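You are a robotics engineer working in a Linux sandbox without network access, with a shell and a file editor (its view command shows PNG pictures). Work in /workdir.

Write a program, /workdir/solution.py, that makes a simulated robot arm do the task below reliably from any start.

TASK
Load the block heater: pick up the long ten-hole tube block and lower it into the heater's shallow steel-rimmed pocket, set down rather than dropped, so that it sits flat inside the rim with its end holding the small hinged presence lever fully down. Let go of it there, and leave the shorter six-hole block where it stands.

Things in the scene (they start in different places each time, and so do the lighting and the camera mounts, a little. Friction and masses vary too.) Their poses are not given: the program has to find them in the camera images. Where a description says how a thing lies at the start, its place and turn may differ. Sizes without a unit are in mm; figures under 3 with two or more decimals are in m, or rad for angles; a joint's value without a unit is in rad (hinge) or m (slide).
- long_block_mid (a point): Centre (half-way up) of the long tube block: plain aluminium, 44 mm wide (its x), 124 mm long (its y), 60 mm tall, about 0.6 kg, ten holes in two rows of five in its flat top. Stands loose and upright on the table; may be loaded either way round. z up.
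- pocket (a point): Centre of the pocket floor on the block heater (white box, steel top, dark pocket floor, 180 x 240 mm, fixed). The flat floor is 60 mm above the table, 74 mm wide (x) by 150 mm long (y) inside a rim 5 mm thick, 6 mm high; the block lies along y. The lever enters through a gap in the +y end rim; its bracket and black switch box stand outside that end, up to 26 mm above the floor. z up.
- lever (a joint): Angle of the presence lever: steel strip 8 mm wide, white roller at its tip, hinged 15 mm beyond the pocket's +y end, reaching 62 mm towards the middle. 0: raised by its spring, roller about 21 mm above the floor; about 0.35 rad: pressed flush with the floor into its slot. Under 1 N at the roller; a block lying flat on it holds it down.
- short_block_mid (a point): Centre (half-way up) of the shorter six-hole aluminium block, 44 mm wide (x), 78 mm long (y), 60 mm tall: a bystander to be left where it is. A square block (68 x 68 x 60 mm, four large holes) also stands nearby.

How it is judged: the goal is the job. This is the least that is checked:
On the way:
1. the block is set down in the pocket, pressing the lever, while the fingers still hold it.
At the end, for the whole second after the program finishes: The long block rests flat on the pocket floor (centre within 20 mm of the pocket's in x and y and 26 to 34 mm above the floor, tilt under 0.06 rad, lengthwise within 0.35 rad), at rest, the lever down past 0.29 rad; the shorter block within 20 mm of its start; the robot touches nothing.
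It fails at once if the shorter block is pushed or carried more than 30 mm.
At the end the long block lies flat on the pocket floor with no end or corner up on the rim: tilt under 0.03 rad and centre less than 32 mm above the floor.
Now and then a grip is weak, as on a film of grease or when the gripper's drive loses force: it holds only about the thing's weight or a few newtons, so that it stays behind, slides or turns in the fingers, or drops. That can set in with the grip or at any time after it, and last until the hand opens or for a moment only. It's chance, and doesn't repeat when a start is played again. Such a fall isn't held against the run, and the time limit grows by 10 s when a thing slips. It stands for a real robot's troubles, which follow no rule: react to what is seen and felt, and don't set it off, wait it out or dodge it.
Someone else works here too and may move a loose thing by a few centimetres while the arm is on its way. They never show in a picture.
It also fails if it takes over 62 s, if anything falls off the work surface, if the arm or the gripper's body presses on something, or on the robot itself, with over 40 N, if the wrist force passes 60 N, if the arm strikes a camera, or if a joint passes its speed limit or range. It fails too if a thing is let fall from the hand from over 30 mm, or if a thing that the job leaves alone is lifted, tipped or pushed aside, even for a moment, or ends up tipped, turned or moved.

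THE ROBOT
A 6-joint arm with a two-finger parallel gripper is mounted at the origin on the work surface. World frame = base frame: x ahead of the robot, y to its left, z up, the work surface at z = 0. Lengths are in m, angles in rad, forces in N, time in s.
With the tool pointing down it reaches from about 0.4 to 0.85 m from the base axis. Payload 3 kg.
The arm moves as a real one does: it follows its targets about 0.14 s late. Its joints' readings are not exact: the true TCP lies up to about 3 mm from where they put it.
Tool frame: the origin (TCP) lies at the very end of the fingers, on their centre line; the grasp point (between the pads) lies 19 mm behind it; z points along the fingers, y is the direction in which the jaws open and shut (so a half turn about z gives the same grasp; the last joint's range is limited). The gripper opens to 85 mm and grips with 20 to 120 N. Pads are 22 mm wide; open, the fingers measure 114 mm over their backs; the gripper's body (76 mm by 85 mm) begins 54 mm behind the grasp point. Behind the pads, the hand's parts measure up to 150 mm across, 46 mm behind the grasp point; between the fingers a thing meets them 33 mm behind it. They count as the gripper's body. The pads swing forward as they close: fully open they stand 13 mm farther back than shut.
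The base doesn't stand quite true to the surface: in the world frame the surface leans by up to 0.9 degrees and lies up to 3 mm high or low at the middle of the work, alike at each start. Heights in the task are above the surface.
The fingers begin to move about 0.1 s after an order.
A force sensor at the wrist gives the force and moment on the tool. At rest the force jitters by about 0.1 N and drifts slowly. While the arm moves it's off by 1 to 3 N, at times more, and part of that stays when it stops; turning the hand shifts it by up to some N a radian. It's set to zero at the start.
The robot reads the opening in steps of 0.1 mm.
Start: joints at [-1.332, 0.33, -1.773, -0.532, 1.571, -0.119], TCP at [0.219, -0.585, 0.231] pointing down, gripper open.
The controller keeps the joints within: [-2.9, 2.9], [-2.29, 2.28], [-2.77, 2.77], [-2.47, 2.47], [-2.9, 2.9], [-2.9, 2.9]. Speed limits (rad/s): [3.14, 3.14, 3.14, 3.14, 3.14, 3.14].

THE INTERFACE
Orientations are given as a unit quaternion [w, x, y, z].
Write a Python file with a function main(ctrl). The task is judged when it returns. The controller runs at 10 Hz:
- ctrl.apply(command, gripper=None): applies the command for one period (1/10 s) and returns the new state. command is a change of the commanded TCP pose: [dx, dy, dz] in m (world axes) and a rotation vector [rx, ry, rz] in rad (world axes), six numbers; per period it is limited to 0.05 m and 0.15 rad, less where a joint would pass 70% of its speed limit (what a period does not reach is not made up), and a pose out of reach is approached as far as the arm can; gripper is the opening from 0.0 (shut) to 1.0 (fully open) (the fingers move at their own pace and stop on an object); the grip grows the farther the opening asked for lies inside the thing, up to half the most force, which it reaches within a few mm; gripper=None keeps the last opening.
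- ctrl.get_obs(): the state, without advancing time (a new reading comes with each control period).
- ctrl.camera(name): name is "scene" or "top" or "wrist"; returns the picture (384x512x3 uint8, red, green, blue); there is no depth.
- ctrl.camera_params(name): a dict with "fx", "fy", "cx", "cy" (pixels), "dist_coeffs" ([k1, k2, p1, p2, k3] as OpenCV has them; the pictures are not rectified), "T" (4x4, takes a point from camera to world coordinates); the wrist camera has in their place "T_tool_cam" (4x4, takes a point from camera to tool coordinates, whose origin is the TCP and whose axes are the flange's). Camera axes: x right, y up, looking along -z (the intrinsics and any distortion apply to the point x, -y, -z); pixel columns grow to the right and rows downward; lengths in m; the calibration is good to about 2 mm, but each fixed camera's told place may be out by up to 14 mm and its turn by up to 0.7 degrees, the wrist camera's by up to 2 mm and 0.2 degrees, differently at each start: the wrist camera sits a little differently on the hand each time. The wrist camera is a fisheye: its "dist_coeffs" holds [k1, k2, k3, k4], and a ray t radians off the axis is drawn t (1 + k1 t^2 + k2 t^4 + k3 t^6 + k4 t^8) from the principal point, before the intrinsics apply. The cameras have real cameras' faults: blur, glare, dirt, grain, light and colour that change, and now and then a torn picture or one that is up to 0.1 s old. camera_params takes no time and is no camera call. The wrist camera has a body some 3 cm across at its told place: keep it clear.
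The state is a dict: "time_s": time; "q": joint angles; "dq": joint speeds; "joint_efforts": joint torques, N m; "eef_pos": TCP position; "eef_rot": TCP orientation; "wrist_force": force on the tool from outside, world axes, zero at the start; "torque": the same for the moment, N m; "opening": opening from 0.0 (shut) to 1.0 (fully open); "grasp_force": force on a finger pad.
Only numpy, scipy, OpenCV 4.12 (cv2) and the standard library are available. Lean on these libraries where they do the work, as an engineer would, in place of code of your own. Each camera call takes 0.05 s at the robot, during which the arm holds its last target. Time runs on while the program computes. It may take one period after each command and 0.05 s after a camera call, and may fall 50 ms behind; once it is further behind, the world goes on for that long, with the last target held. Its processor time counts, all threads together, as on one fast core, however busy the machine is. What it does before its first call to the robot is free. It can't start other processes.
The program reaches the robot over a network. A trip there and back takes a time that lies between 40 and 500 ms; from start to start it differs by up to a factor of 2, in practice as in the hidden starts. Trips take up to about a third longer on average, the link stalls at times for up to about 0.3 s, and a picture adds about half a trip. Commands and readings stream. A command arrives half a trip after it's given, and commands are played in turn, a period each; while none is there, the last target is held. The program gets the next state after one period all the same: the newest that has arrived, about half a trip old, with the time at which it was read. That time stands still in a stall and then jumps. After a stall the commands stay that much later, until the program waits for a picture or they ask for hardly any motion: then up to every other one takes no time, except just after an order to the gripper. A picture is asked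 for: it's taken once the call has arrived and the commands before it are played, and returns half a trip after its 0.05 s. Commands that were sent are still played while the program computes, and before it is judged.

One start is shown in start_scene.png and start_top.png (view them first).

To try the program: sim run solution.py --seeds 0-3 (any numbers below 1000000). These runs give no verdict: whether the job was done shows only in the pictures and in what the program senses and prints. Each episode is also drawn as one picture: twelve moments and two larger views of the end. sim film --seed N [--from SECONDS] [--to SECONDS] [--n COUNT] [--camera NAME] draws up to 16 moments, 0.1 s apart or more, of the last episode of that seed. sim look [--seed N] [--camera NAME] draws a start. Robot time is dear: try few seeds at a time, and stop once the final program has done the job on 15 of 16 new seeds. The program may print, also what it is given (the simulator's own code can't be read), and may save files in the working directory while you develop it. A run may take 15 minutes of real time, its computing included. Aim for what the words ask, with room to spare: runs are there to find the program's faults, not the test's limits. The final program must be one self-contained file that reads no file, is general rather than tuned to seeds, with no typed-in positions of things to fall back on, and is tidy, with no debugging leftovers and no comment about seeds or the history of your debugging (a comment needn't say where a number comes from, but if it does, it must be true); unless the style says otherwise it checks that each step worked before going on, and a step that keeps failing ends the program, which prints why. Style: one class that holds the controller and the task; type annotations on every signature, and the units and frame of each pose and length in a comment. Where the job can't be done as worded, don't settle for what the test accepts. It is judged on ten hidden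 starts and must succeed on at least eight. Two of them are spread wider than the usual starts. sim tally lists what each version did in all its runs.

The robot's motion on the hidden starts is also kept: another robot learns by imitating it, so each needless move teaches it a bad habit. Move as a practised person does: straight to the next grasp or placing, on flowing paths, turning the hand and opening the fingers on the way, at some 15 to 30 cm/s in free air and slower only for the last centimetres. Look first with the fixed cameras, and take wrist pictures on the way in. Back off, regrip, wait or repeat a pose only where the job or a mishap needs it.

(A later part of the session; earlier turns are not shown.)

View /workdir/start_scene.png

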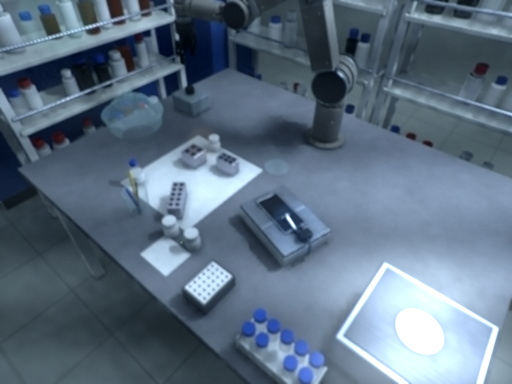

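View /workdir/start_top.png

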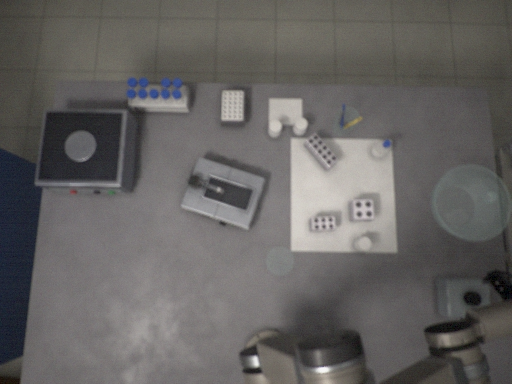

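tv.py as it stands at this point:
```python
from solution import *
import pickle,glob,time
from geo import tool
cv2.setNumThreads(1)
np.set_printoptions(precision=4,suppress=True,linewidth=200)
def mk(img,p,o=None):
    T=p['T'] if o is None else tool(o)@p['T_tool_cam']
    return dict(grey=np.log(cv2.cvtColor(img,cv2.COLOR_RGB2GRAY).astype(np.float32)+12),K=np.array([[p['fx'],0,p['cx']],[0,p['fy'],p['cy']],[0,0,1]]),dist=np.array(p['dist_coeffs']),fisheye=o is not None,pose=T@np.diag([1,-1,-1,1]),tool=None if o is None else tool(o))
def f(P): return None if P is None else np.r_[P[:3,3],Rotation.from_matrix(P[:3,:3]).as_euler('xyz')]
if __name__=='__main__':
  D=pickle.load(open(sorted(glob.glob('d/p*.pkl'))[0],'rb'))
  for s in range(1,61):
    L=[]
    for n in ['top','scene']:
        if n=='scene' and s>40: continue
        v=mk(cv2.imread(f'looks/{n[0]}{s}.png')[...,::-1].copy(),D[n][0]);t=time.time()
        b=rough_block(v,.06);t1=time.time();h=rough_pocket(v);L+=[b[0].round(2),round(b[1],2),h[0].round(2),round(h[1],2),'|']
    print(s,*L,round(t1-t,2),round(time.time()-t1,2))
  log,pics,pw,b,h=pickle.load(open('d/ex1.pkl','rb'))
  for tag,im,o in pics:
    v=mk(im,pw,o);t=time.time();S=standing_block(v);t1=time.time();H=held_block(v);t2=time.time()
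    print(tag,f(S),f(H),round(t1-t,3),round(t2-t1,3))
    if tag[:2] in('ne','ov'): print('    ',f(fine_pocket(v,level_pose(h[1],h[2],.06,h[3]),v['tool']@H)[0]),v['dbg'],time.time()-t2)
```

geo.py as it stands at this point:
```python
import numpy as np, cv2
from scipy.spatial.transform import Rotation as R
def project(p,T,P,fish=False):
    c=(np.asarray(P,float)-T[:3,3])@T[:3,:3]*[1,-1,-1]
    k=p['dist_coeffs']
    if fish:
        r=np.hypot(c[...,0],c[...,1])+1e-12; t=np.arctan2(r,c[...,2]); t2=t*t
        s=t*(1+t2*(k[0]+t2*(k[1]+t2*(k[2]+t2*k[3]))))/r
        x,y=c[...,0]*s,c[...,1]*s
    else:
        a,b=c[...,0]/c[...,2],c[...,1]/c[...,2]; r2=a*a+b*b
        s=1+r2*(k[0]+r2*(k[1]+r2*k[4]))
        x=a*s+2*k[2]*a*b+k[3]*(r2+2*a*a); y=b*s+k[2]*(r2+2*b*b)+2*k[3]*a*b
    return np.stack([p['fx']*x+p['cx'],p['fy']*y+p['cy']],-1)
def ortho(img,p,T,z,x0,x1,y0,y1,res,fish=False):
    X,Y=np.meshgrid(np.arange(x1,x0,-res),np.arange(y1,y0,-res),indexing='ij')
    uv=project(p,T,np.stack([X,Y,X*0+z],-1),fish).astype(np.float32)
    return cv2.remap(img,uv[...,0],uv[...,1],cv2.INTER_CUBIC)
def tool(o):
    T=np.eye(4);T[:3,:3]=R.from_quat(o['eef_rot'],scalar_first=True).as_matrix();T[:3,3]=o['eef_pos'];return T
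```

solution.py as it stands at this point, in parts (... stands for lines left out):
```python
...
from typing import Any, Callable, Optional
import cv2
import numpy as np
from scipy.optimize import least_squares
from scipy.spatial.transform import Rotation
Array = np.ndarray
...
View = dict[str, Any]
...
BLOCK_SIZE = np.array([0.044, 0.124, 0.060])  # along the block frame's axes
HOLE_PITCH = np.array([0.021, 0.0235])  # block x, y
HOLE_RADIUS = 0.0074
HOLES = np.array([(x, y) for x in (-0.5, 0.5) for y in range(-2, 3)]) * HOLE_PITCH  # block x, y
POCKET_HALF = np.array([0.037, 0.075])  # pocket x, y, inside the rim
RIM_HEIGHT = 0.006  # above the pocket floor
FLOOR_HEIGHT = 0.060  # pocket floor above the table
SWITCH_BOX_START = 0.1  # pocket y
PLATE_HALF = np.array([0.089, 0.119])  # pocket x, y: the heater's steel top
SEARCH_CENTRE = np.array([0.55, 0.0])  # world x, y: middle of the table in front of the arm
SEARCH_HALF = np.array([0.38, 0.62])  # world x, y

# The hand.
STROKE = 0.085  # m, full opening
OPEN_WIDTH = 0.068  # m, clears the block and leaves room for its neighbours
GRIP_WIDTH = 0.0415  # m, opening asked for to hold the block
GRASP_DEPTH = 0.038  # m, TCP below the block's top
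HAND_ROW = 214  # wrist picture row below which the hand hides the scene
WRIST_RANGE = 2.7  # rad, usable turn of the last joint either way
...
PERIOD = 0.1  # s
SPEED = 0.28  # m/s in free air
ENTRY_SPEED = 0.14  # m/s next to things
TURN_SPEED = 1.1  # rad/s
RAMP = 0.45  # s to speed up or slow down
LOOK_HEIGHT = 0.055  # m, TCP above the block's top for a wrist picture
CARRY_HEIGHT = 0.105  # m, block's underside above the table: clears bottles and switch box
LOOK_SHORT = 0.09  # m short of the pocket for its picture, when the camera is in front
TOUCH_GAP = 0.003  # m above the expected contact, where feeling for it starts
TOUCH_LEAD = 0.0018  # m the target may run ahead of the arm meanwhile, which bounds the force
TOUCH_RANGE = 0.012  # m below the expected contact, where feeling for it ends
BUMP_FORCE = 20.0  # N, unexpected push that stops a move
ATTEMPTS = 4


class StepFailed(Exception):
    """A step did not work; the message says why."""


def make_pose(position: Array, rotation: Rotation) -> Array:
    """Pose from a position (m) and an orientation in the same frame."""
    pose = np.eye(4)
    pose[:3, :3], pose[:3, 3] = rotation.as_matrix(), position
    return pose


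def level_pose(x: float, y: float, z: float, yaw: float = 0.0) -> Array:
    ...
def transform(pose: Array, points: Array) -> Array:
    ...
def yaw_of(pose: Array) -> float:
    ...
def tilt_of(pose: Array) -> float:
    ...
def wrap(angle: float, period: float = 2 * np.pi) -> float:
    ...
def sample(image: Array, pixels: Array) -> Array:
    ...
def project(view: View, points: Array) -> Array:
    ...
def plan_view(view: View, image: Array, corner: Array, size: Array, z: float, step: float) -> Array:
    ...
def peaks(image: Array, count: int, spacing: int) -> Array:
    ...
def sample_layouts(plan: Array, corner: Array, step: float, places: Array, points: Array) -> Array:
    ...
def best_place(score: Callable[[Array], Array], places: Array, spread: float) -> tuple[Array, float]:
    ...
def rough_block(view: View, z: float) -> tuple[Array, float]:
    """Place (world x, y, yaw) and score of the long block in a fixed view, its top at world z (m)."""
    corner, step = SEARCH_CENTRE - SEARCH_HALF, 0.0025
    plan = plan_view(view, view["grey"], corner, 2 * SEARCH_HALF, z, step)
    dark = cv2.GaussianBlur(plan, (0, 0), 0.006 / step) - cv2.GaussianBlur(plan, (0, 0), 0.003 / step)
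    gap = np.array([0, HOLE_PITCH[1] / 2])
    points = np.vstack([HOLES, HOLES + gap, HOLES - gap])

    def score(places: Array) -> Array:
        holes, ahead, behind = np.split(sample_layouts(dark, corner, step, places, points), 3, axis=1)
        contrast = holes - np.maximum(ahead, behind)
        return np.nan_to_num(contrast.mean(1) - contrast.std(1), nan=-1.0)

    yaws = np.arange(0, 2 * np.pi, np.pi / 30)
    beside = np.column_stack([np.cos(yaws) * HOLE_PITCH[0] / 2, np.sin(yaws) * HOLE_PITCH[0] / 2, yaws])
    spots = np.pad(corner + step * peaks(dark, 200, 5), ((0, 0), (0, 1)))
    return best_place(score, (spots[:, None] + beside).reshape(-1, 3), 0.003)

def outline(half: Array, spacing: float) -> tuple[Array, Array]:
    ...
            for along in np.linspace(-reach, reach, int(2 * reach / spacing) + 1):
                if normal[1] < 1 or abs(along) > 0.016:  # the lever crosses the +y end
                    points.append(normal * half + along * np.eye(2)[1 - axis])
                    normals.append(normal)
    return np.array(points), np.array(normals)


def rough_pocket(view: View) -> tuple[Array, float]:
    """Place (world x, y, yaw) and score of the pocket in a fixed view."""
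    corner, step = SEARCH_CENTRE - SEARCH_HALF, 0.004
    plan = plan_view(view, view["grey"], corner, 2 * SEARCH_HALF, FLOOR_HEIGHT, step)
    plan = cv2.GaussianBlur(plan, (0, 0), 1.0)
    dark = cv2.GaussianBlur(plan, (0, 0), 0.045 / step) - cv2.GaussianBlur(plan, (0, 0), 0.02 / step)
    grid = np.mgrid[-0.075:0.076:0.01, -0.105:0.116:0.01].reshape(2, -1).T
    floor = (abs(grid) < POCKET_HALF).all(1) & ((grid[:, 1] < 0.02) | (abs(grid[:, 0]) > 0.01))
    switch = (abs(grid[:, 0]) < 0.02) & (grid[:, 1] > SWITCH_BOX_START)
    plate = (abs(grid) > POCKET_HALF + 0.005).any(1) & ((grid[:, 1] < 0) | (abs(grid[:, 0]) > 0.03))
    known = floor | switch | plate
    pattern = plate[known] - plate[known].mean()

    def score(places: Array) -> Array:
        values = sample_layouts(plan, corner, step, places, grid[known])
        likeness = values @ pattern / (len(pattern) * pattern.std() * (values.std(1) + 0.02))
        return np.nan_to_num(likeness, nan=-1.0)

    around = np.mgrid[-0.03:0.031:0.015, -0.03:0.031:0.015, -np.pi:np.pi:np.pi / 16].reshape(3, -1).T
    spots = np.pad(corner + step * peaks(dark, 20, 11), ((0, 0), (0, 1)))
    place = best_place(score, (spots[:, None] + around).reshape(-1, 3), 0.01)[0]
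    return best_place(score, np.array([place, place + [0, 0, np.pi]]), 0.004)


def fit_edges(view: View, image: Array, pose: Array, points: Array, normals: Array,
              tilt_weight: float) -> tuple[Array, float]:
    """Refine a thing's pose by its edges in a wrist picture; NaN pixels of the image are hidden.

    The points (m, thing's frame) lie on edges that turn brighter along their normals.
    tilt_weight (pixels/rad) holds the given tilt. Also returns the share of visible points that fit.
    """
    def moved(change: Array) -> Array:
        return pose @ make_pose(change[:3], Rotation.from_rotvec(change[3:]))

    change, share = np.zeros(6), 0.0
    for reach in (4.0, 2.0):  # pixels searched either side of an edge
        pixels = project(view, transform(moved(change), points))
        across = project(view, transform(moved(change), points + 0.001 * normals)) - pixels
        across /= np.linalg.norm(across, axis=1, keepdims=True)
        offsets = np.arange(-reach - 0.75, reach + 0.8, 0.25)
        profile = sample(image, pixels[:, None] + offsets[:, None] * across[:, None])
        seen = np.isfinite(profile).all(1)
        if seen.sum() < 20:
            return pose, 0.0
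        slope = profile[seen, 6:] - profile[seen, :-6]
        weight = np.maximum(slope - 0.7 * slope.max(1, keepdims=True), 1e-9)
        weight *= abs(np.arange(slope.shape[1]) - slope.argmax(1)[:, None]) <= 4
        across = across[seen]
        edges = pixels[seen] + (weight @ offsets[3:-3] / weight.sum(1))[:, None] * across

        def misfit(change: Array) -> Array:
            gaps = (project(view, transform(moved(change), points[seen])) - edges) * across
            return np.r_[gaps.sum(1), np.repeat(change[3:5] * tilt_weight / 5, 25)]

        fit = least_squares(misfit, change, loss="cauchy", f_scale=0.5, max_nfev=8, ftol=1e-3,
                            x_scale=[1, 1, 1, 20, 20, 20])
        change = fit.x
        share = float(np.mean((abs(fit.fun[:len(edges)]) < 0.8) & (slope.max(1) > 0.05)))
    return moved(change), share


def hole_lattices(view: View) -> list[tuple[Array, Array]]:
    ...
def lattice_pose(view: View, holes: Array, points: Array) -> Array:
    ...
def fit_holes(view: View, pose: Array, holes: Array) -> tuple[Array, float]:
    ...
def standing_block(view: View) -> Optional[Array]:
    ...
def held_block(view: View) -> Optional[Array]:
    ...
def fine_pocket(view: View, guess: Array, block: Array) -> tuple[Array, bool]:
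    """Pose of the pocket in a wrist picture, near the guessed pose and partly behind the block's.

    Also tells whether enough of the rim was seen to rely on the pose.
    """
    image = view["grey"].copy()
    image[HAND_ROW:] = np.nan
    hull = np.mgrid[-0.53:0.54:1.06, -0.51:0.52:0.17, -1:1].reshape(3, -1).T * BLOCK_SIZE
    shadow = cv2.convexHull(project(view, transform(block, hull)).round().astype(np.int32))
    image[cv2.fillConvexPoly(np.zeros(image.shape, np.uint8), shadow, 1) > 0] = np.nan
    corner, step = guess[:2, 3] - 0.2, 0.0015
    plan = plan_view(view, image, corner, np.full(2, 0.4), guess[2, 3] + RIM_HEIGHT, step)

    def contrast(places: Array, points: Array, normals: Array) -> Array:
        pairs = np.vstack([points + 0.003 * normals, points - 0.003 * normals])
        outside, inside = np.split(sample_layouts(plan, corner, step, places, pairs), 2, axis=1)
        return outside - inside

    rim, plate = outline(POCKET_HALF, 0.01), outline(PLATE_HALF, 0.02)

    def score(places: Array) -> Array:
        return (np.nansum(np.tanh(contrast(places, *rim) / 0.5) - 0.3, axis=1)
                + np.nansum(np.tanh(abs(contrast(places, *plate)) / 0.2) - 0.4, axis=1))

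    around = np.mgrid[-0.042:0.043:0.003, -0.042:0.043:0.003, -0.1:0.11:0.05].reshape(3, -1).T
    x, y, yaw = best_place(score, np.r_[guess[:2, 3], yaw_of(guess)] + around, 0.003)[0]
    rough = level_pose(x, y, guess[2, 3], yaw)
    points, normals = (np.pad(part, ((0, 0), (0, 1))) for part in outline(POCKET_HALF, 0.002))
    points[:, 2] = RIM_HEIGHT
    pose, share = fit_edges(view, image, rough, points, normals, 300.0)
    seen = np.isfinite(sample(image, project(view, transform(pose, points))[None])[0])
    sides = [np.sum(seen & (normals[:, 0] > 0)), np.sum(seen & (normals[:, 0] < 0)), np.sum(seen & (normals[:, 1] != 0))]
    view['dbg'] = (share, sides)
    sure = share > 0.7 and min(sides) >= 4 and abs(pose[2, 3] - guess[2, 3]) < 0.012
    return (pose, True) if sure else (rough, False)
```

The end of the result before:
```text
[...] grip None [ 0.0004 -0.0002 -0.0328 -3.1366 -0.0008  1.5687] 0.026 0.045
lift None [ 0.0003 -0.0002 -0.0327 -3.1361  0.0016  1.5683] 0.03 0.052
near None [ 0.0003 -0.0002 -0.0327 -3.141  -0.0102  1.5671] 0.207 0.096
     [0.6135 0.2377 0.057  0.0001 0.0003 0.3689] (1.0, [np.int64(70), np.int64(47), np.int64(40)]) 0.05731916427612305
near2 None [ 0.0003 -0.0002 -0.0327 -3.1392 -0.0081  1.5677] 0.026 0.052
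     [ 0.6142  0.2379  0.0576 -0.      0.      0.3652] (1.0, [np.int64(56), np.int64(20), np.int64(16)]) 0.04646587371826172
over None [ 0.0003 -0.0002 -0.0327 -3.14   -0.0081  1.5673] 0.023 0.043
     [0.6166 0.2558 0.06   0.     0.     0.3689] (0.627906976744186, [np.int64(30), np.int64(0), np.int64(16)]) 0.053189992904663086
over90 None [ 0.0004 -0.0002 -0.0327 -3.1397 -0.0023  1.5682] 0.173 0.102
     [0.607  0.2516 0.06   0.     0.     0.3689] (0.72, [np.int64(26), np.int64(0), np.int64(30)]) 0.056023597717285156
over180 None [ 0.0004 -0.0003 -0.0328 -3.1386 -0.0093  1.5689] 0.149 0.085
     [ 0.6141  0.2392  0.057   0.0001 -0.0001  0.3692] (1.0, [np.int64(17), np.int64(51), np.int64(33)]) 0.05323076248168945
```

```bash
cd /workdir; cat > t2.py <<'E'
from tv import *
from geo import ortho
import geo
D=pickle.load(open(sorted(glob.glob('d/p*.pkl'))[0],'rb'));p=D['top'][0]
I=[ortho(cv2.imread(f'looks/t{s}.png'),p,p['T'],.06,.2,.85,-.1,.5,.002) for s in (13,20,21,32,49,11)]
log,pics,pw,b,h=pickle.load(open('d/ex1.pkl','rb'))
J=[]
for i in (6,10):
    v=mk(pics[i][1],pw,pics[i][2]);P=fine_pocket(v,level_pose(h[1],h[2],.06,h[3]),v['tool']@held_block(v))[0]
    X,Y=np.meshgrid(np.arange(-.135,.135,.0003),np.arange(.135,-.135,-.0003));uv=project(v,transform(P,np.stack([X,Y,X*0],-1).reshape(-1,3))).reshape(*X.shape,2).astype(np.float32)
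    im=cv2.remap(pics[i][1],uv,None,cv2.INTER_CUBIC)[:900,:900,::-1].copy()
    for x in (-1,1):
        for y in (-1,1): cv2.drawMarker(im,(int(450+x*89/.3),int(450+y*119/.3)),(0,0,255))
    J.append(im)
cv2.imwrite('m.png',np.vstack([np.hstack(I)[:,:1800],np.hstack(J)]))
E
python3 t2.py
```

View /workdir/m.png

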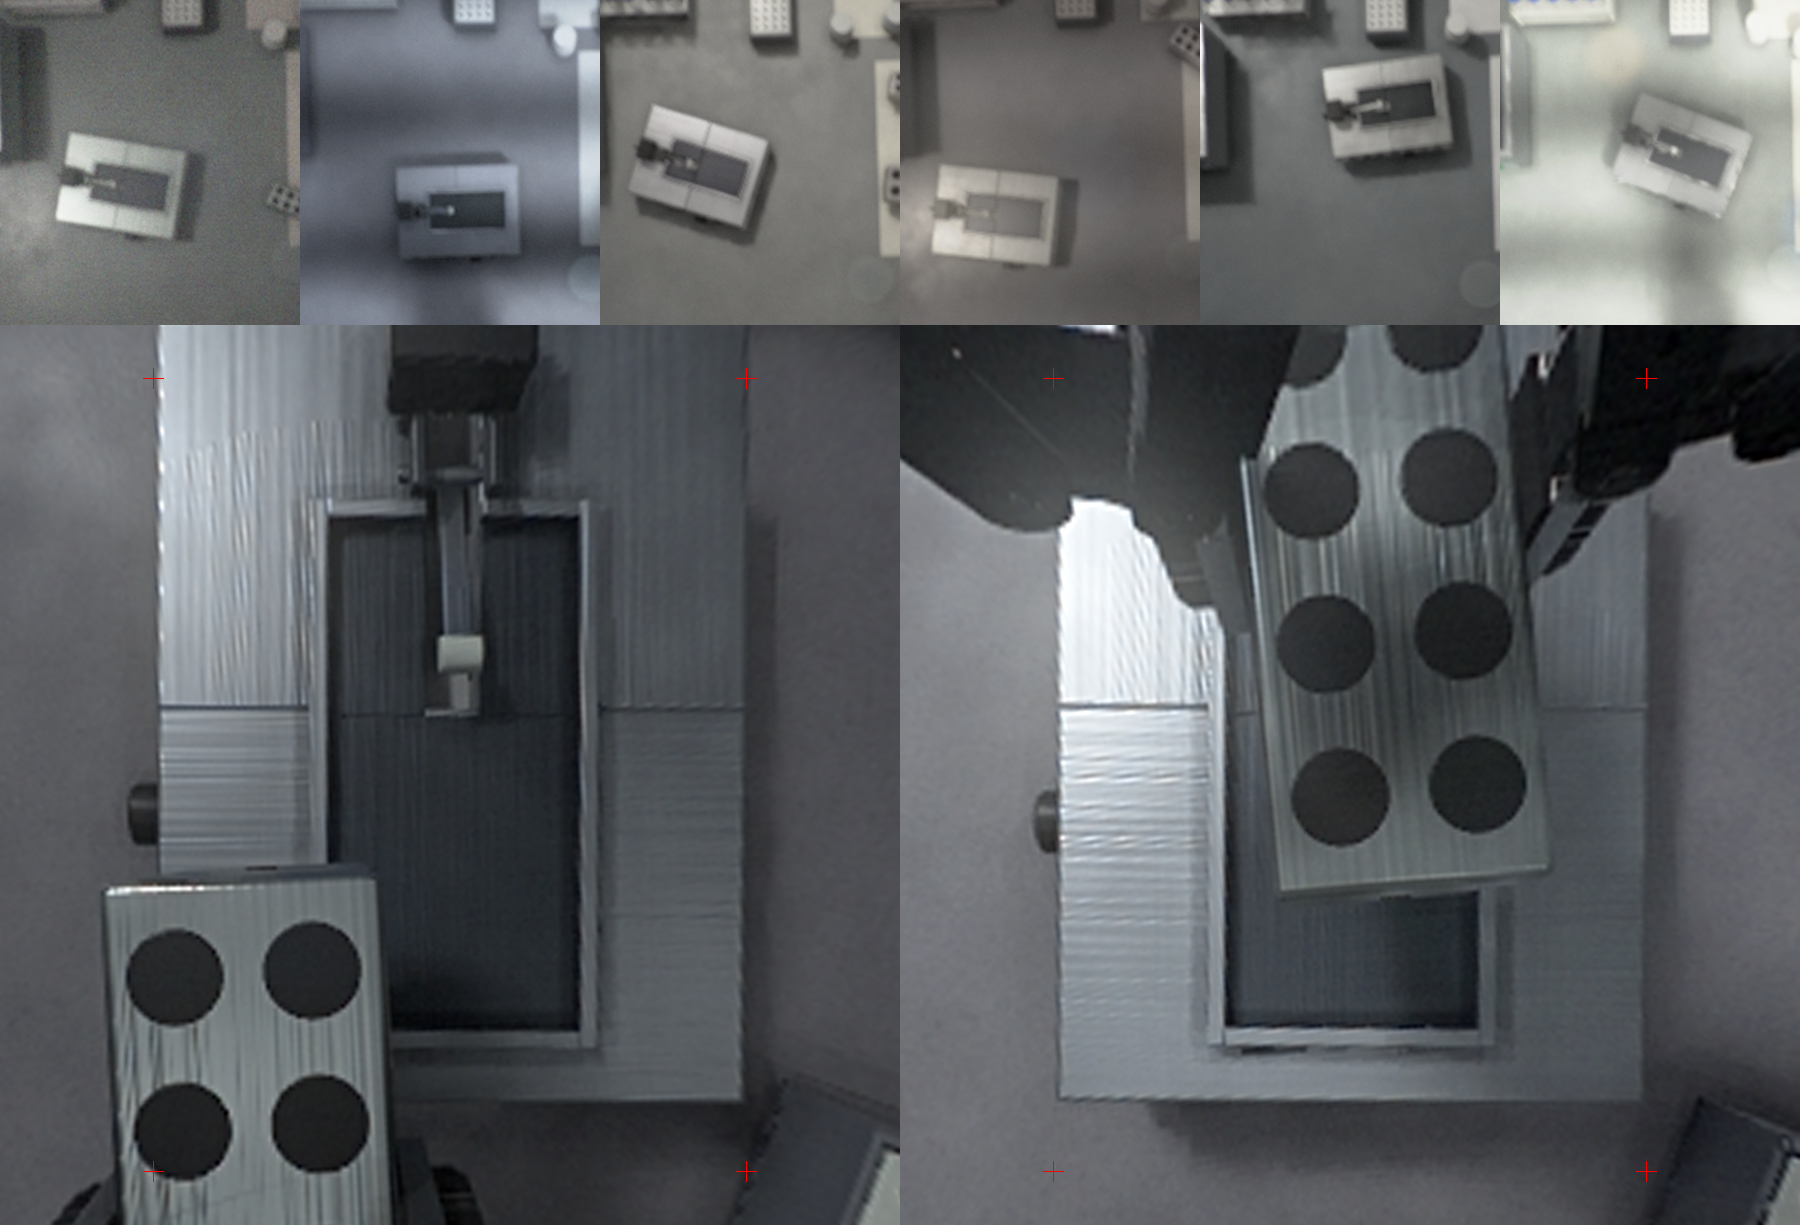

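```bash
cd /workdir; python3 - <<'E'
s=open('solution.py').read()
a=s.index('def rough_pocket'); b=s.index('def fit_edges')
s=s[:a]+'''def heater_contrast(plan: Array, corner: Array, step: float, places: Array, reach: float,
                    spacing: float) -> tuple[Array, Array]:
    """Edge strengths (-1 to 1) along the rim and along the steel top, for each place (world x, y, yaw).

    They are taken spacing (m) apart, between points reach (m) to either side of the edge.
    """
    rim, rim_normals = outline(POCKET_HALF, spacing)
    plate, plate_normals = outline(PLATE_HALF, 2 * spacing)
    points, normals = np.vstack([rim, plate + PLATE_CENTRE]), np.vstack([rim_normals, plate_normals])
    contrast = (sample_layouts(plan, corner, step, places, points + reach * normals)
                - sample_layouts(plan, corner, step, places, points - reach * normals))
    return np.tanh(contrast[:, :len(rim)] / 0.25), np.tanh(abs(contrast[:, len(rim):]) / 0.2)


def rough_pocket(view: View) -> tuple[Array, float]:
    """Place (world x, y, yaw) and score of the pocket in a fixed view."""
    corner, step = SEARCH_CENTRE - SEARCH_HALF, 0.004
    plan = plan_view(view, view["grey"], corner, 2 * SEARCH_HALF, FLOOR_HEIGHT, step)
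    plan = cv2.GaussianBlur(plan, (0, 0), 1.0)
    dark = cv2.morphologyEx(plan, cv2.MORPH_BLACKHAT, np.ones((27, 27)))
    dark = cv2.GaussianBlur(np.tanh(dark / 0.2), (0, 0), 0.025 / step)
    patch = np.mgrid[-0.01:0.011:0.01, -0.005:0.006:0.01].reshape(2, -1).T

    def score(places: Array) -> Array:
        rim, plate = heater_contrast(plan, corner, step, places, 0.009, 0.02)
        return np.nan_to_num(rim.mean(1) - rim.std(1) + 0.5 * plate.mean(1), nan=-1.0)

    around = np.mgrid[-0.024:0.025:0.012, -0.024:0.025:0.012, 0:np.pi:np.pi / 16].reshape(3, -1).T
    spots = np.pad(corner + step * peaks(dark, 16, 11), ((0, 0), (0, 1)))
    place = best_place(score, (spots[:, None] + around).reshape(-1, 3), 0.01)[0]
    ends = np.array([place, place + [0, 0, np.pi]])
    box, left, right = (sample_layouts(plan, corner, step, ends, patch + SWITCH_BOX + [x, 0]).mean(1)
                        for x in (0.0, -0.05, 0.05))
    return best_place(score, ends[[np.argmax(np.minimum(left, right) - box)]], 0.005)


'''+s[b:]
s=s.replace("SWITCH_BOX_START = 0.1  # pocket y\nPLATE_HALF = np.array([0.089, 0.119])  # pocket x, y: the heater's steel top","PLATE_HALF = np.array([0.088, 0.118])  # pocket x, y: the heater's steel top\nPLATE_CENTRE = np.array([0.0, 0.020])  # pocket x, y\nSWITCH_BOX = np.array([0.0, 0.122])  # pocket x, y")
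a=s.index('    def contrast(places'); b=s.index('    around = np.mgrid[-0.042')
s=s[:a]+'''    def score(places: Array) -> Array:
        rim, plate = heater_contrast(plan, corner, step, places, 0.003, 0.012)
        return np.nansum(rim - 0.4, axis=1) + np.nansum(plate - 0.4, axis=1)

'''+s[b:]
s=s.replace("guess[2, 3] + RIM_HEIGHT, step)\n\n    def score","guess[2, 3] + RIM_HEIGHT / 2, step)\n\n    def score")
open('solution.py','w').write(s)
E
export OPENBLAS_NUM_THREADS=1;python3 tv.py
```

```text
1 [ 0.54 -0.14  1.68] 0.18 [0.62 0.24 0.4 ] 1.23 | [ 0.55 -0.15  1.67] 0.13 [0.63 0.24 0.37] 1.37 | 0.02 0.03
2 [ 0.63 -0.11  1.84] 0.19 [0.52 0.09 5.96] 1.32 | [ 0.62 -0.08  1.86] 0.19 [0.5  0.11 5.91] 1.26 | 0.02 0.03
3 [ 0.61 -0.34  0.97] 0.18 [0.6  0.1  0.06] 1.38 | [ 0.59 -0.29  4.12] 0.09 [0.57 0.14 0.06] 1.44 | 0.03 0.03
4 [ 0.5  -0.11  1.08] 0.23 [0.55 0.13 5.94] 1.33 | [ 0.53 -0.1   1.1 ] 0.18 [0.57 0.14 5.98] 1.26 | 0.02 0.03
5 [ 0.68 -0.15  1.53] 0.15 [0.5  0.17 6.15] 1.27 | [ 0.66 -0.14  4.61] 0.23 [0.5  0.19 6.09] 1.43 | 0.03 0.03
6 [ 0.59 -0.08  0.4 ] 0.22 [ 0.62  0.24 -0.07] 1.3 | [ 0.61 -0.08  3.56] 0.23 [ 0.63  0.24 -0.1 ] 1.4 | 0.02 0.03
7 [ 0.51 -0.3   4.37] 0.2 [0.61 0.11 6.05] 1.42 | [ 0.51 -0.25  1.25] 0.11 [0.6  0.2  2.99] 1.04 | 0.02 0.03
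8 [ 0.68 -0.04  3.97] 0.25 [0.5  0.25 0.21] 1.41 | [0.89 0.51 0.53] 0.02 [0.51 0.26 0.26] 1.35 | 0.02 0.03
9 [ 0.43 -0.12  5.33] 0.16 [0.46 0.25 0.26] 1.38 | [ 0.44 -0.1   5.27] 0.08 [0.48 0.27 0.22] 1.36 | 0.02 0.03
10 [ 0.57 -0.15  6.09] 0.22 [0.61 0.12 5.99] 1.18 | [ 0.52 -0.16  2.96] 0.16 [0.57 0.11 6.02] 1.39 | 0.03 0.03
11 [ 0.49 -0.39  5.36] 0.14 [0.54 0.12 5.91] 1.14 | [ 0.5  -0.35  5.34] 0.07 [0.56 0.14 5.88] 1.48 | 0.02 0.03
12 [ 0.41 -0.24  4.39] 0.25 [0.56 0.25 6.03] 1.4 | [ 0.41 -0.2   1.2 ] 0.12 [0.65 0.41 1.67] 0.64 | 0.03 0.03
13 [ 0.44 -0.1   2.72] 0.21 [0.48 0.24 6.12] 1.38 | [ 0.46 -0.07  5.89] 0.1 [ 0.49  0.25 -0.12] 1.29 | 0.03 0.03
14 [ 0.58 -0.23  1.05] 0.2 [0.67 0.21 0.28] 1.37 | [ 0.54 -0.23  1.05] 0.1 [0.63 0.21 0.28] 1.23 | 0.02 0.03
15 [ 0.63 -0.07  0.57] 0.22 [0.59 0.16 5.91] 1.44 | [ 0.62 -0.05  0.57] 0.12 [0.58 0.18 5.9 ] 1.27 | 0.02 0.03
16 [ 0.48 -0.23  3.78] 0.22 [ 0.57  0.18 -0.1 ] 1.29 | [ 0.5  -0.17  3.77] 0.09 [ 0.58  0.22 -0.1 ] 1.3 | 0.02 0.03
17 [ 0.41 -0.26  3.4 ] 0.16 [ 0.52  0.04 -0.11] 1.23 | [ 0.44 -0.24  0.32] 0.12 [ 0.53  0.06 -0.05] 1.36 | 0.02 0.03
18 [ 0.52 -0.31  1.34] 0.21 [0.47 0.12 5.94] 1.33 | [ 0.52 -0.26  4.51] 0.12 [0.46 0.15 5.94] 1.39 | 0.03 0.03
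19 [ 0.46 -0.14  3.42] 0.23 [0.52 0.14 5.94] 1.37 | [ 0.49 -0.13  3.41] 0.12 [0.63 0.29 4.67] 0.7 | 0.02 0.03
20 [ 0.67 -0.22  5.4 ] 0.18 [0.43 0.17 0.01] 1.36 | [ 0.65 -0.22  2.29] 0.13 [0.41 0.2  3.19] 0.8 | 0.02 0.03
21 [ 0.63 -0.3   3.5 ] 0.18 [0.51 0.29 5.98] 1.4 | [0.85 0.13 3.97] 0.04 [0.52 0.26 5.97] 1.21 | 0.02 0.03
22 [ 0.69 -0.12  3.46] 0.19 [0.56 0.12 0.15] 1.44 | [ 0.68 -0.07  0.29] 0.16 [0.57 0.17 0.1 ] 1.24 | 0.02 0.03
23 [ 0.56 -0.45  5.79] 0.23 [0.56 0.27 5.96] 1.36 | [0.88 0.14 3.88] 0.04 [0.61 0.4  2.97] 0.78 | 0.03 0.03
24 [ 0.38 -0.24  0.74] 0.24 [0.59 0.15 0.  ] 1.47 | [ 0.38 -0.19  3.86] 0.12 [ 0.6   0.18 -0.04] 1.31 | 0.02 0.03
25 [ 0.72 -0.14  2.76] 0.2 [ 0.61  0.07 -0.06] 1.36 | [ 0.69 -0.13  5.8 ] 0.05 [0.61 0.09 6.15] 1.08 | 0.02 0.03
26 [ 0.48 -0.45  3.09] 0.26 [0.62 0.09 0.17] 1.23 | [ 0.5  -0.39 -0.04] 0.08 [0.62 0.13 0.17] 1.44 | 0.02 0.05
27 [ 0.52 -0.21  1.52] 0.2 [ 0.5   0.05 -0.14] 1.43 | [ 0.53 -0.15  1.52] 0.1 [ 0.51  0.1  -0.16] 1.15 | 0.02 0.03
28 [ 0.42 -0.27  4.54] 0.21 [0.56 0.13 5.91] 1.42 | [ 0.48 -0.24  4.52] 0.11 [0.6  0.15 5.93] 1.37 | 0.03 0.03
29 [ 0.59 -0.44  5.83] 0.21 [0.58 0.17 6.14] 1.43 | [0.85 0.17 3.89] 0.06 [ 0.6   0.22 -0.22] 1.03 | 0.02 0.03
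30 [ 0.49 -0.11  4.85] 0.2 [0.41 0.28 0.12] 1.45 | [ 0.53 -0.09  1.68] 0.15 [0.46 0.29 0.1 ] 1.29 | 0.03 0.03
31 [ 0.41 -0.23  4.77] 0.16 [ 0.49  0.1  -0.04] 1.35 | [ 0.46 -0.23  4.84] 0.11 [0.52 0.09 0.02] 1.46 | 0.02 0.03
32 [ 0.75 -0.1   2.55] 0.2 [ 0.42  0.29 -0.1 ] 1.19 | [ 0.71 -0.09  2.56] 0.22 [ 0.39  0.29 -0.1 ] 1.33 | 0.02 0.03
33 [ 0.57 -0.32  4.49] 0.17 [0.67 0.18 6.1 ] 1.26 | [ 0.56 -0.24  4.53] 0.13 [0.65 0.26 2.92] 0.91 | 0.03 0.03
34 [ 0.59 -0.14  4.51] 0.23 [0.38 0.29 0.11] 1.37 | [ 0.58 -0.13  1.35] 0.22 [0.37 0.3  0.11] 1.34 | 0.03 0.04
35 [ 0.53 -0.27  5.61] 0.19 [0.43 0.17 0.39] 1.32 | [ 0.54 -0.24  5.57] 0.09 [ 0.59 -0.21  2.82] 0.42 | 0.03 0.03
36 [ 0.45 -0.41  1.62] 0.2 [ 0.53  0.29 -0.07] 1.37 | [ 0.5  -0.39  1.66] 0.08 [ 0.55  0.27 -0.05] 1.22 | 0.02 0.04
37 [ 0.51 -0.11  2.37] 0.19 [0.61 0.11 0.2 ] 1.15 | [ 0.54 -0.07  2.35] 0.13 [0.64 0.19 3.41] 1.06 | 0.04 0.06
38 [ 0.5  -0.23 -0.04] 0.2 [0.65 0.06 0.11] 1.41 | [ 0.5  -0.19 -0.01] 0.04 [0.65 0.1  0.15] 0.87 | 0.04 0.05
39 [ 0.55 -0.09  2.52] 0.17 [ 0.44  0.1  -0.12] 1.37 | [ 0.58 -0.09  5.7 ] 0.11 [0.5  0.24 4.86] 0.63 | 0.04 0.04
40 [ 0.55 -0.14  3.05] 0.22 [0.46 0.14 5.94] 1.36 | [ 0.55 -0.11  3.  ] 0.15 [0.47 0.16 5.67] 0.87 | 0.03 0.03
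41 [ 0.47 -0.28  1.82] 0.17 [0.58 0.3  0.27] 1.28 | 0.03 0.03
42 [ 0.5  -0.15  5.44] 0.18 [0.63 0.14 0.15] 1.2 | 0.03 0.03
43 [ 0.48 -0.28  3.04] 0.23 [0.65 0.07 0.28] 1.22 | 0.03 0.03
44 [ 0.64 -0.33  4.55] 0.18 [0.44 0.2  0.42] 1.45 | 0.03 0.03
45 [ 0.51 -0.24  3.22] 0.22 [0.63 0.12 0.27] 1.26 | 0.03 0.04
46 [ 0.51 -0.19  1.42] 0.21 [0.59 0.03 0.12] 1.15 | 0.03 0.04
47 [ 0.58 -0.07  3.49] 0.15 [0.44 0.23 6.  ] 1.43 | 0.04 0.04
48 [ 0.49 -0.22  3.82] 0.2 [0.5  0.07 0.15] 1.37 | 0.03 0.03
49 [ 0.69 -0.24  5.9 ] 0.21 [0.64 0.11 0.14] 1.46 | 0.02 0.03
50 [ 0.62 -0.28  0.26] 0.19 [0.57 0.2  0.39] 1.42 | 0.03 0.03
51 [ 0.51 -0.3   0.25] 0.23 [0.52 0.27 6.06] 1.3 | 0.03 0.03
52 [ 0.44 -0.11  2.09] 0.22 [0.49 0.2  5.9 ] 1.36 | 0.03 0.04
53 [ 0.49 -0.14  0.  ] 0.21 [0.51 0.3  0.38] 1.4 | 0.02 0.03
54 [ 0.38 -0.25  5.11] 0.23 [0.52 0.12 0.1 ] 1.3 | 0.02 0.03
55 [ 0.58 -0.27  5.17] 0.19 [0.5  0.22 6.09] 1.23 | 0.03 0.03
56 [ 0.69 -0.14  5.51] 0.18 [0.49 0.19 0.22] 1.35 | 0.03 0.03
57 [ 0.48 -0.24  1.08] 0.22 [ 0.6   0.04 -0.1 ] 1.27 | 0.03 0.03
58 [ 0.63 -0.18  2.07] 0.2 [0.49 0.28 6.04] 1.24 | 0.03 0.05
59 [ 0.4  -0.22  0.23] 0.14 [ 0.48  0.26 -0.11] 1.22 | 0.03 0.04
60 [ 0.63 -0.35  6.21] 0.22 [0.5  0.2  0.39] 1.33 | 0.04 0.04
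hi [ 0.524  -0.1345  0.0554  0.0068  0.0088  1.6625] None 0.086 0.144
mid [ 0.5221 -0.134   0.053   0.0092  0.002   1.6615] None 0.08 0.139
low [ 0.5238 -0.1351  0.0553  0.0014 -0.0035  1.6606] None 0.046 0.144
at None [-0.0001  0.0005 -0.0325  3.1375 -0.0129  1.5678] 0.027 0.047
grip None [ 0.0004 -0.0002 -0.0328 -3.1366 -0.0008  1.5687] 0.027 0.045
lift None [ 0.0003 -0.0002 -0.0327 -3.1361  0.0016  1.5683] 0.031 0.067
near None [ 0.0003 -0.0002 -0.0327 -3.141  -0.0102  1.5671] 0.246 0.1
     [0.6135 0.2377 0.057  0.0002 0.0002 0.3689] (1.0, [np.int64(70), np.int64(47), np.int64(40)]) 0.0527949333190918
near2 None [ 0.0003 -0.0002 -0.0327 -3.1392 -0.0081  1.5677] 0.027 0.052
     [0.6141 0.2378 0.0578 0.     0.     0.364 ] (1.0, [np.int64(55), np.int64(20), np.int64(16)]) 0.05313730239868164
over None [ 0.0003 -0.0002 -0.0327 -3.14   -0.0081  1.5673] 0.024 0.043
     [0.6133 0.2366 0.06   0.     0.     0.3437] (1.0, [np.int64(29), np.int64(0), np.int64(4)]) 0.04520130157470703
over90 None [ 0.0004 -0.0002 -0.0327 -3.1397 -0.0023  1.5682] 0.164 0.083
     [0.6145 0.236  0.06   0.     0.     0.3761] (1.0, [np.int64(32), np.int64(0), np.int64(17)]) 0.04238438606262207
over180 None [ 0.0004 -0.0003 -0.0328 -3.1386 -0.0093  1.5689] 0.259 0.082
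     [ 0.6141  0.2392  0.057   0.0001 -0.0001  0.3691] (1.0, [np.int64(17), np.int64(51), np.int64(33)]) 0.049469709396362305
```

```bash
cd /workdir; python3 - <<'E'
s=open('solution.py').read()
s=s.replace("    view['dbg'] = (share, sides)\n","")
a=s.index('# The hand.'); b=s.index('class StepFailed')
s=s[:a]+'''BLOCK_SCORE, POCKET_SCORE = 0.08, 1.1  # least scores believed in a fixed view

# The hand.
STROKE = 0.085  # m, full opening
OPEN_WIDTH = 0.066  # m, clears the block and leaves room for its neighbours
GRIP_WIDTH = 0.0415  # m, opening asked for to hold the block
GRASP_DEPTH = 0.039  # m, TCP below the block's top
HAND_ROW = 214  # wrist picture row below which the hand hides the scene
WRIST_RANGE = 2.7  # rad, usable turn of the last joint either way
INNER_REACH = 0.41  # m from the base axis

# The motion.
PERIOD = 0.1  # s
SPEED = 0.28  # m/s in free air
ENTRY_SPEED = 0.16  # m/s next to things
TURN_SPEED = 1.1  # rad/s
LOOK_HEIGHT = 0.055  # m, TCP above the block's top for a wrist picture
CARRY_HEIGHT = 0.100  # m, block's underside above the table: clears bottles and switch box
LOOK_LEADING, LOOK_TRAILING = -0.08, 0.01  # m, pocket y of the TCP for its picture, by the camera's side
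TOUCH_GAP = 0.003  # m above the expected contact, where feeling for it starts
TOUCH_LEAD = 0.0016  # m the target may run ahead of the arm meanwhile, which bounds the force
TOUCH_RANGE = 0.008  # m below the expected contact, where feeling for it ends
TOUCH_FORCE = 4.5  # N
BUMP_FORCE = 20.0  # N, unexpected push that stops a move
ATTEMPTS = 4


'''+s[b:]
s=s.replace('''class StepFailed(Exception):
    """A step did not work; the message says why."""


''','')
s=s.replace("# least scores","# least scores").replace("\n\nBLOCK_SCORE","\nBLOCK_SCORE")
s+='''

def ease(duration: float) -> Array:
    """Progress (0 to 1) after each period of a move that would take duration (s) at full speed."""
    speeds = np.convolve(np.ones(max(1, int(np.ceil(duration / PERIOD)))), np.hanning(7)[1:-1])
    return np.cumsum(speeds) / speeds.sum()


def plan_path(start: Array, goal: Array, clear_z: float, climb_speed: float) -> list[Array]:
    """Tool poses, one per period, that flow from start to goal.

    The hand moves sideways and turns only while the TCP is above world z = clear_z (m);
    climb_speed (m/s) is for the vertical part.
    """
    shift = goal[:3, 3] - start[:3, 3]
    first = Rotation.from_matrix(start[:3, :3])
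    turn = (Rotation.from_matrix(goal[:3, :3]) * first.inv()).as_rotvec()
    across_time = max(np.linalg.norm(shift[:2]) / SPEED, np.linalg.norm(turn) / TURN_SPEED)
    climb_time = abs(shift[2]) / climb_speed
    if min(start[2, 3], goal[2, 3]) >= clear_z:
        across = climb = ease(max(across_time, climb_time, np.linalg.norm(shift) / SPEED))
    else:
        across, climb = ease(across_time), ease(climb_time)
        below = start[2, 3] + climb * shift[2] < clear_z
        if shift[2] > 0:
            across = np.r_[np.zeros(below.sum()), across]
        elif across_time > 0.01:
            climb = np.r_[np.zeros(max(0, np.sum(across < 0.95) - np.sum(~below))), climb]
    count = max(len(across), len(climb))
    across, climb = (np.r_[part, np.ones(count - len(part))] for part in (across, climb))
    positions = start[:3, 3] + np.column_stack([across, across, climb]) * shift
    inner = min(INNER_REACH, np.linalg.norm(start[:2, 3]), np.linalg.norm(goal[:2, 3]))
    positions[:, :2] *= np.maximum(1, inner / np.linalg.norm(positions[:, :2], axis=1, keepdims=True))
    return [make_pose(position, Rotation.from_rotvec(part * turn) * first) for position, part in zip(positions, across)]


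def raised(pose: Array, height: float) -> Array:
    """The pose moved up by height (m)."""
    return level_pose(0, 0, height) @ pose


class HeaterLoader:
    """Holds the controller and carries out the task. A step that fails raises RuntimeError."""

    def __init__(self, ctrl: Any) -> None:
        self.ctrl = ctrl
        self.state = ctrl.get_obs()
        self.target = self.tool()  # commanded tool pose
        self.block = np.eye(4)  # best known pose of the long block
        self.pocket = np.eye(4)  # best known pose of the pocket
        self.pocket_seen = False  # whether the wrist camera has measured it
        self.holding = False

    # Sensing

    def tool(self) -> Array:
        """Measured tool pose."""
        return make_pose(self.state["eef_pos"], Rotation.from_quat(self.state["eef_rot"], scalar_first=True))

    def gripping(self) -> bool:
        """Whether something of the block's width keeps the fingers apart."""
        return GRIP_WIDTH + 0.0006 < self.state["opening"] * STROKE < BLOCK_SIZE[0] + 0.003

    def look(self, camera: str) -> View:
        """Take a picture; for the wrist camera, let the arm catch up with its target first."""
        params, wrist = self.ctrl.camera_params(camera), camera == "wrist"
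        for _ in range(2 * wrist):
            self.command(self.target)
        picture = self.ctrl.camera(camera)
        self.state = self.ctrl.get_obs()
        pose = self.tool() @ params["T_tool_cam"] if wrist else params["T"]
        return {"grey": np.log(cv2.cvtColor(picture, cv2.COLOR_RGB2GRAY).astype(np.float32) + 12),
                "K": np.array([[params["fx"], 0, params["cx"]], [0, params["fy"], params["cy"]], [0, 0, 1]]),
                "dist": np.asarray(params["dist_coeffs"], float), "fisheye": wrist,
                "pose": pose @ np.diag([1.0, -1.0, -1.0, 1.0]), "tool": self.tool()}

    # Moving

    def command(self, pose: Array, width: Optional[float] = None) -> None:
        """Command a tool pose, and optionally a finger opening (m), for one period."""
        turn = Rotation.from_matrix(pose[:3, :3] @ self.target[:3, :3].T).as_rotvec()
        self.state = self.ctrl.apply(np.r_[pose[:3, 3] - self.target[:3, 3], turn],
                                     None if width is None else width / STROKE)
        self.target = pose

    def move(self, goal: Array, clear_z: float = 0.0, climb_speed: float = SPEED,
             width: Optional[float] = None) -> None:
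        """Move the tool to the goal pose (see plan_path), stopping at a bump or if the block is lost."""
        force = self.state["wrist_force"]
        for pose in plan_path(self.target, goal, clear_z, climb_speed):
            self.command(pose, width)
            width = None
            if np.linalg.norm(self.state["wrist_force"] - force) > BUMP_FORCE + np.linalg.norm(force):
                for back in plan_path(self.target, raised(self.tool(), 0.005), 0.0, SPEED):
                    self.command(back)
                raise RuntimeError("the hand bumped into something")
            self.check_hold()

    def check_hold(self) -> None:
        """Fail if the block should be in the fingers and is not."""
        if self.holding and not self.gripping():
            self.holding = False
            raise RuntimeError("the block slipped out of the fingers")

    def set_fingers(self, width: float, done: Callable[[], bool]) -> bool:
        """Order a finger opening (m) and wait for its effect; False if that does not come."""
        self.command(self.target, width)
        for _ in range(18):
            if done():
                return True
            self.command(self.target)
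        return False

    def nearer_half_turn(self, pose: Array) -> Array:
        """Of a downward tool pose and its half-turned twin, the one the wrist reaches with less turning."""
        def last_joint(tool: Array) -> float:
            return wrap(np.arctan2(tool[1, 3], tool[0, 3]) - yaw_of(tool))

        twins = (pose, pose @ level_pose(0, 0, 0, np.pi))
        return min(twins, key=lambda twin: abs(last_joint(twin) - last_joint(self.target))
                   + np.pi * (abs(last_joint(twin)) > WRIST_RANGE))

    def grasp_pose(self, block: Array) -> Array:
        """Tool pose that grips the block at the given pose across its middle."""
        if tilt_of(block) < 0.04:
            block = level_pose(*block[:3, 3], yaw_of(block))
        grip = make_pose(np.array([0, 0, -GRASP_DEPTH]), Rotation.from_euler("xz", [np.pi, np.pi / 2]))
        return self.nearer_half_turn(block @ grip)

    # The task

    def survey(self) -> None:
        """Find block and pocket roughly with the fixed cameras."""
        block_score = pocket_score = -np.inf
        for camera in ("top", "scene", "top", "scene"):
            view = self.look(camera)
            (x, y, yaw), score = rough_block(view, BLOCK_SIZE[2])
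            if score > block_score:
                self.block, block_score = level_pose(x, y, BLOCK_SIZE[2], yaw), score
            (x, y, yaw), score = rough_pocket(view)
            if score > pocket_score:
                self.pocket, pocket_score = level_pose(x, y, FLOOR_HEIGHT, yaw), score
            if block_score > BLOCK_SCORE and pocket_score > POCKET_SCORE:
                return
        if block_score < 0.7 * BLOCK_SCORE or pocket_score < 0.7 * POCKET_SCORE:
            raise RuntimeError("the fixed cameras do not show both the long block and the heater")

    def look_at_block(self, height: float) -> bool:
        """Bring the open hand height (m) above the expected block and measure it; False if it is not seen."""
        expected = level_pose(*self.block[:3, 3], yaw_of(self.block))
        goal = raised(self.grasp_pose(expected), GRASP_DEPTH + height)
        self.move(goal, expected[2, 3] + 0.03, width=OPEN_WIDTH)
        block = standing_block(self.look("wrist"))
        if block is not None:
            self.block = block
        return block is not None

    def find_block(self) -> None:
        """Measure the block from just above it, looking more widely if it is not where expected."""
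        for _ in range(3):
            expected = self.block[:3, 3]
            if self.look_at_block(LOOK_HEIGHT):
                if np.linalg.norm(self.block[:2, 3] - expected[:2]) < 0.07:
                    return
            elif not self.look_at_block(LOOK_HEIGHT + 0.08):
                self.refind_block()
        raise RuntimeError("the wrist camera does not show the long block")

    def refind_block(self) -> None:
        """Find the block roughly with the fixed cameras, on the table or on the heater."""
        for camera in ("scene", "top"):
            view = self.look(camera)
            for z in (BLOCK_SIZE[2], BLOCK_SIZE[2] + FLOOR_HEIGHT):
                (x, y, yaw), score = rough_block(view, z)
                if score > BLOCK_SCORE and (z > BLOCK_SIZE[2]) == self.over_heater(np.array([x, y, z]), 0.0):
                    self.block = level_pose(x, y, z, yaw)
                    return
        raise RuntimeError("no camera shows the long block standing upright")

    def over_heater(self, point: Array, margin: float) -> bool:
        """Whether the world point (m) lies over the heater, widened by margin (m)."""
        return bool((abs(transform(np.linalg.inv(self.pocket), point)[:2] - PLATE_CENTRE) < PLATE_HALF + margin).all())

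    def grasp(self) -> None:
        """Lower the open hand around the block and grip it."""
        if tilt_of(self.block) > 0.6:
            raise RuntimeError("the block leans too far to be gripped")
        goal = self.grasp_pose(self.block)
        if tilt_of(goal) > 0.1:
            self.move(goal @ level_pose(0, 0, -GRASP_DEPTH - 0.03))
            self.move(goal, climb_speed=ENTRY_SPEED)
        else:
            self.move(goal, self.block[2, 3] + 0.015, ENTRY_SPEED)
        if not self.set_fingers(GRIP_WIDTH, lambda: self.gripping() and self.state["grasp_force"] > 1):
            raise RuntimeError("the fingers did not close on the block")
        self.holding = True

    def carry(self) -> Array:
        """Carry the block over the heater and measure the pocket; returns the block's pose in the tool frame."""
        lift_clear = self.target[2, 3] + 0.01 if self.target[2, 3] > FLOOR_HEIGHT else self.target[2, 3] + 0.06
        for _ in range(3):
            seat = self.grasp_pose(raised(self.pocket, BLOCK_SIZE[2]))
            leading = seat[:3, 0] @ self.pocket[:3, 1] > 0
            goal = raised(seat, CARRY_HEIGHT - FLOOR_HEIGHT)
            goal[:3, 3] += self.pocket[:3, 1] * (LOOK_LEADING if leading else LOOK_TRAILING)
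            self.move(goal, min(lift_clear, goal[2, 3] - 0.01))
            view = self.look("wrist")
            self.check_hold()
            held = held_block(view)
            if held is None:
                continue
            self.pocket, sure = fine_pocket(view, self.pocket, view["tool"] @ held)
            if sure:
                self.pocket_seen = True
                return held
        raise RuntimeError("the wrist camera does not show both the held block and the pocket")

    def set_down(self, held: Array) -> None:
        """Lower the block (held: its pose in the tool frame) into the pocket until it bears on the floor."""
        if tilt_of(held) < 0.03:
            held = make_pose(held[:3, 3], Rotation.from_euler("xz", [np.pi, yaw_of(held)]))
        seat = level_pose(*self.pocket[:3, 3], yaw_of(self.pocket)) @ level_pose(0, 0, BLOCK_SIZE[2])
        if seat[:3, 1] @ self.target[:3, 0] < 0:
            seat = seat @ level_pose(0, 0, 0, np.pi)
        contact = seat @ np.linalg.inv(held)
        unloaded = self.state["wrist_force"][2]
        self.move(raised(contact, TOUCH_GAP), contact[2, 3] + 0.028, ENTRY_SPEED)
        while self.state["wrist_force"][2] - unloaded < TOUCH_FORCE or self.tool()[2, 3] > contact[2, 3] + 0.015:
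            self.check_hold()
            if self.target[2, 3] < contact[2, 3] - TOUCH_RANGE:
                raise RuntimeError("the block did not meet the pocket floor")
            slack = self.target[2, 3] - self.tool()[2, 3] + TOUCH_LEAD
            self.command(raised(self.target, -np.clip(slack, 0.0001, 0.0006)))
        self.check_hold()
        self.block = seat

    def release(self) -> None:
        """Open the fingers."""
        self.holding = False
        if not self.set_fingers(OPEN_WIDTH, lambda: self.state["opening"] * STROKE > BLOCK_SIZE[0] + 0.003):
            raise RuntimeError("the fingers did not open")

    def seated(self) -> bool:
        """Whether the block, as last measured, stands flat on the floor with all corners inside the rim."""
        block = np.linalg.inv(self.pocket) @ self.block
        corners = transform(block, np.mgrid[-0.5:1, -0.5:1, -1:0].reshape(3, -1).T * BLOCK_SIZE)
        return bool((abs(corners[:, :2]) < POCKET_HALF - 0.002).all() and tilt_of(block) < 0.06)

    def run(self) -> None:
        """Do the task, starting over from wherever the block is after a mishap."""
        self.survey()
        rough = self.block[:3, 3]
        self.find_block()
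        error = self.block[:3, 3] - rough  # the fixed camera errs much alike at the heater
        self.pocket[:3, 3] += error if np.linalg.norm(error) < 0.03 else [0, 0, error[2]]
        self.grasp()
        self.set_down(self.carry())
        self.release()
        self.find_block()
        print(self.seated())


def main(ctrl: Any) -> None:
    """Load the heater, or print why that could not be done."""
    try:
        HeaterLoader(ctrl).run()
    except RuntimeError as why:
        print(f"Stopped: {why}.")
'''
open('solution.py','w').write(s)
E
cat > hook.py <<'E'


import pickle, time
_main = main
class Spy:
    def __init__(s,c): s.c=c; s.log=[]; s.pics=[]; s.ev=[]
    def apply(s,cmd,g=None):
        if 'inject' in globals(): cmd,g=inject(s,cmd,g)
        o=s.c.apply(cmd,g); s.log.append((np.array(cmd),g,o)); return o
    def get_obs(s): return s.c.get_obs()
    def camera_params(s,n): return s.c.camera_params(n)
    def camera(s,n):
        im=s.c.camera(n); s.pics.append((n,im,s.c.camera_params(n),s.c.get_obs(),len(s.log))); return im
def _f(P): return np.r_[P[:3,3],Rotation.from_matrix(P[:3,:3]).as_euler('xyz')]
def _wrap(name):
    fn=getattr(HeaterLoader,name)
    def w(self,*a,**k):
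        self.ctrl.L=self; self.ctrl.phase=name; self.ctrl.k0=len(self.ctrl.log)
        r=fn(self,*a,**k); s=self.state
        self.ctrl.ev.append((name,len(self.ctrl.log),self.block.copy(),self.pocket.copy(),r,s))
        print(f"{s['time_s']:.1f} {name}", {'survey':(_f(self.block)[[0,1,5]],_f(self.pocket)[[0,1,5]]),'find_block':_f(self.block),'carry':(_f(self.pocket),_f(r) if r is not None else r)}.get(name,(s['eef_pos'],s['wrist_force'].round(1),round(s['grasp_force'],1),round(s['opening']*85,1))))
        return r
    setattr(HeaterLoader,name,w)
for n in ['survey','find_block','grasp','carry','set_down','release']: _wrap(n)
def main(ctrl):
    np.set_printoptions(precision=4,suppress=True,linewidth=200)
    s=Spy(ctrl)
    try: _main(s)
    finally:
        f=f'/workdir/d/r{time.time():.0f}.pkl'; print(f); pickle.dump((s.log,s.pics,s.ev),open(f,'wb'))
E
cat solution.py hook.py > dev.py; sim run dev.py --seeds 2-4
```

```text
seed 2: ran (14.05 s, 0.07 s of it while the program computed)
  peaks (forces smoothed over 0.04 s; joint_speed as a share of its limit): {'wrist_N': 9.08, 'joint_speed': 0.28}; upsets: ['long_block was moved 19 mm at 2.6 s']
  printed:
    0.2 survey (array([ 0.6301, -0.105 , -1.2998]), array([ 0.5155,  0.0915, -0.3267]))
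    3.5 find_block [ 0.6342 -0.1139  0.0542  0.004  -0.0017  1.8521]
    5.1 grasp (array([ 0.6343, -0.1141,  0.0161]), array([-0.4, -0.3,  4.2]), 63.5, 43.2)
    7.3 carry (array([ 0.5026,  0.089 ,  0.0569,  0.0003,  0.0001, -0.3159]), array([-0.0005,  0.0013, -0.0392, -3.1392,  0.0006,  1.5733]))
    10.7 set_down (array([0.5016, 0.0896, 0.0778]), array([-1.4,  0.2, -1.8]), 63.1, 43.2)
    11.1 release (array([0.5019, 0.0896, 0.0773]), array([-0.4,  0.3,  0.2]), 0.0, 56.3)
    12.7 find_block [ 0.5037  0.0884  0.1171 -0.0051 -0.0024  2.826 ]
    True
    /workdir/d/r1799217817.pkl
seed 3: ran (7.28 s, 0.09 s of it while the program computed)
  peaks (forces smoothed over 0.04 s; joint_speed as a share of its limit): {'wrist_N': 10.65, 'joint_speed': 0.2}; upsets: ['long_block was moved 25 mm at 1.9 s']
  printed:
    0.3 survey (array([ 0.5843, -0.3156,  0.9929]), array([0.569, 0.123, 0.072]))
    3.2 find_block [ 0.5697 -0.2834  0.0536  0.0105 -0.0006  1.0008]
    4.9 grasp (array([ 0.5698, -0.2836,  0.0155]), array([-2.2, -3.7, 14.3]), 64.7, 43.2)
    Stopped: the block slipped out of the fingers.
    /workdir/d/r1799217819.pkl
seed 4: ran (13.38 s)
  peaks (forces smoothed over 0.04 s; joint_speed as a share of its limit): {'wrist_N': 10.61, 'joint_speed': 0.27}
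  printed:
    0.3 survey (array([ 0.4854, -0.0866, -2.0656]), array([ 0.541 ,  0.1525, -0.3567]))
    3.3 find_block [ 0.4953 -0.0939  0.0531 -0.0122  0.0076 -2.0411]
    5.1 grasp (array([ 0.4956, -0.0938,  0.015 ]), array([0.4, 1.8, 4.4]), 62.3, 43.2)
    8.1 carry (array([ 0.5475,  0.1542,  0.052 , -0.0001,  0.0001, -0.3114]), array([-0.0004,  0.0011, -0.039 ,  3.1309, -0.0022,  1.5693]))
    10.1 set_down (array([0.5475, 0.1548, 0.077 ]), array([ 2.7,  0.5, -0.3]), 62.5, 43.2)
    10.5 release (array([0.5471, 0.1547, 0.0761]), array([1.5, 0.6, 0. ]), 0.0, 53.9)
    12.0 find_block [0.549  0.1536 0.1161 0.0037 0.0007 2.8312]
    True
    /workdir/d/r1799217815.pkl
seed 2 drawn, picture: /workdir/pics/film_6_2.png
seed 3 drawn, picture: /workdir/pics/film_6_3.png
seed 4 drawn, picture: /workdir/pics/film_6_4.png
3 run
```

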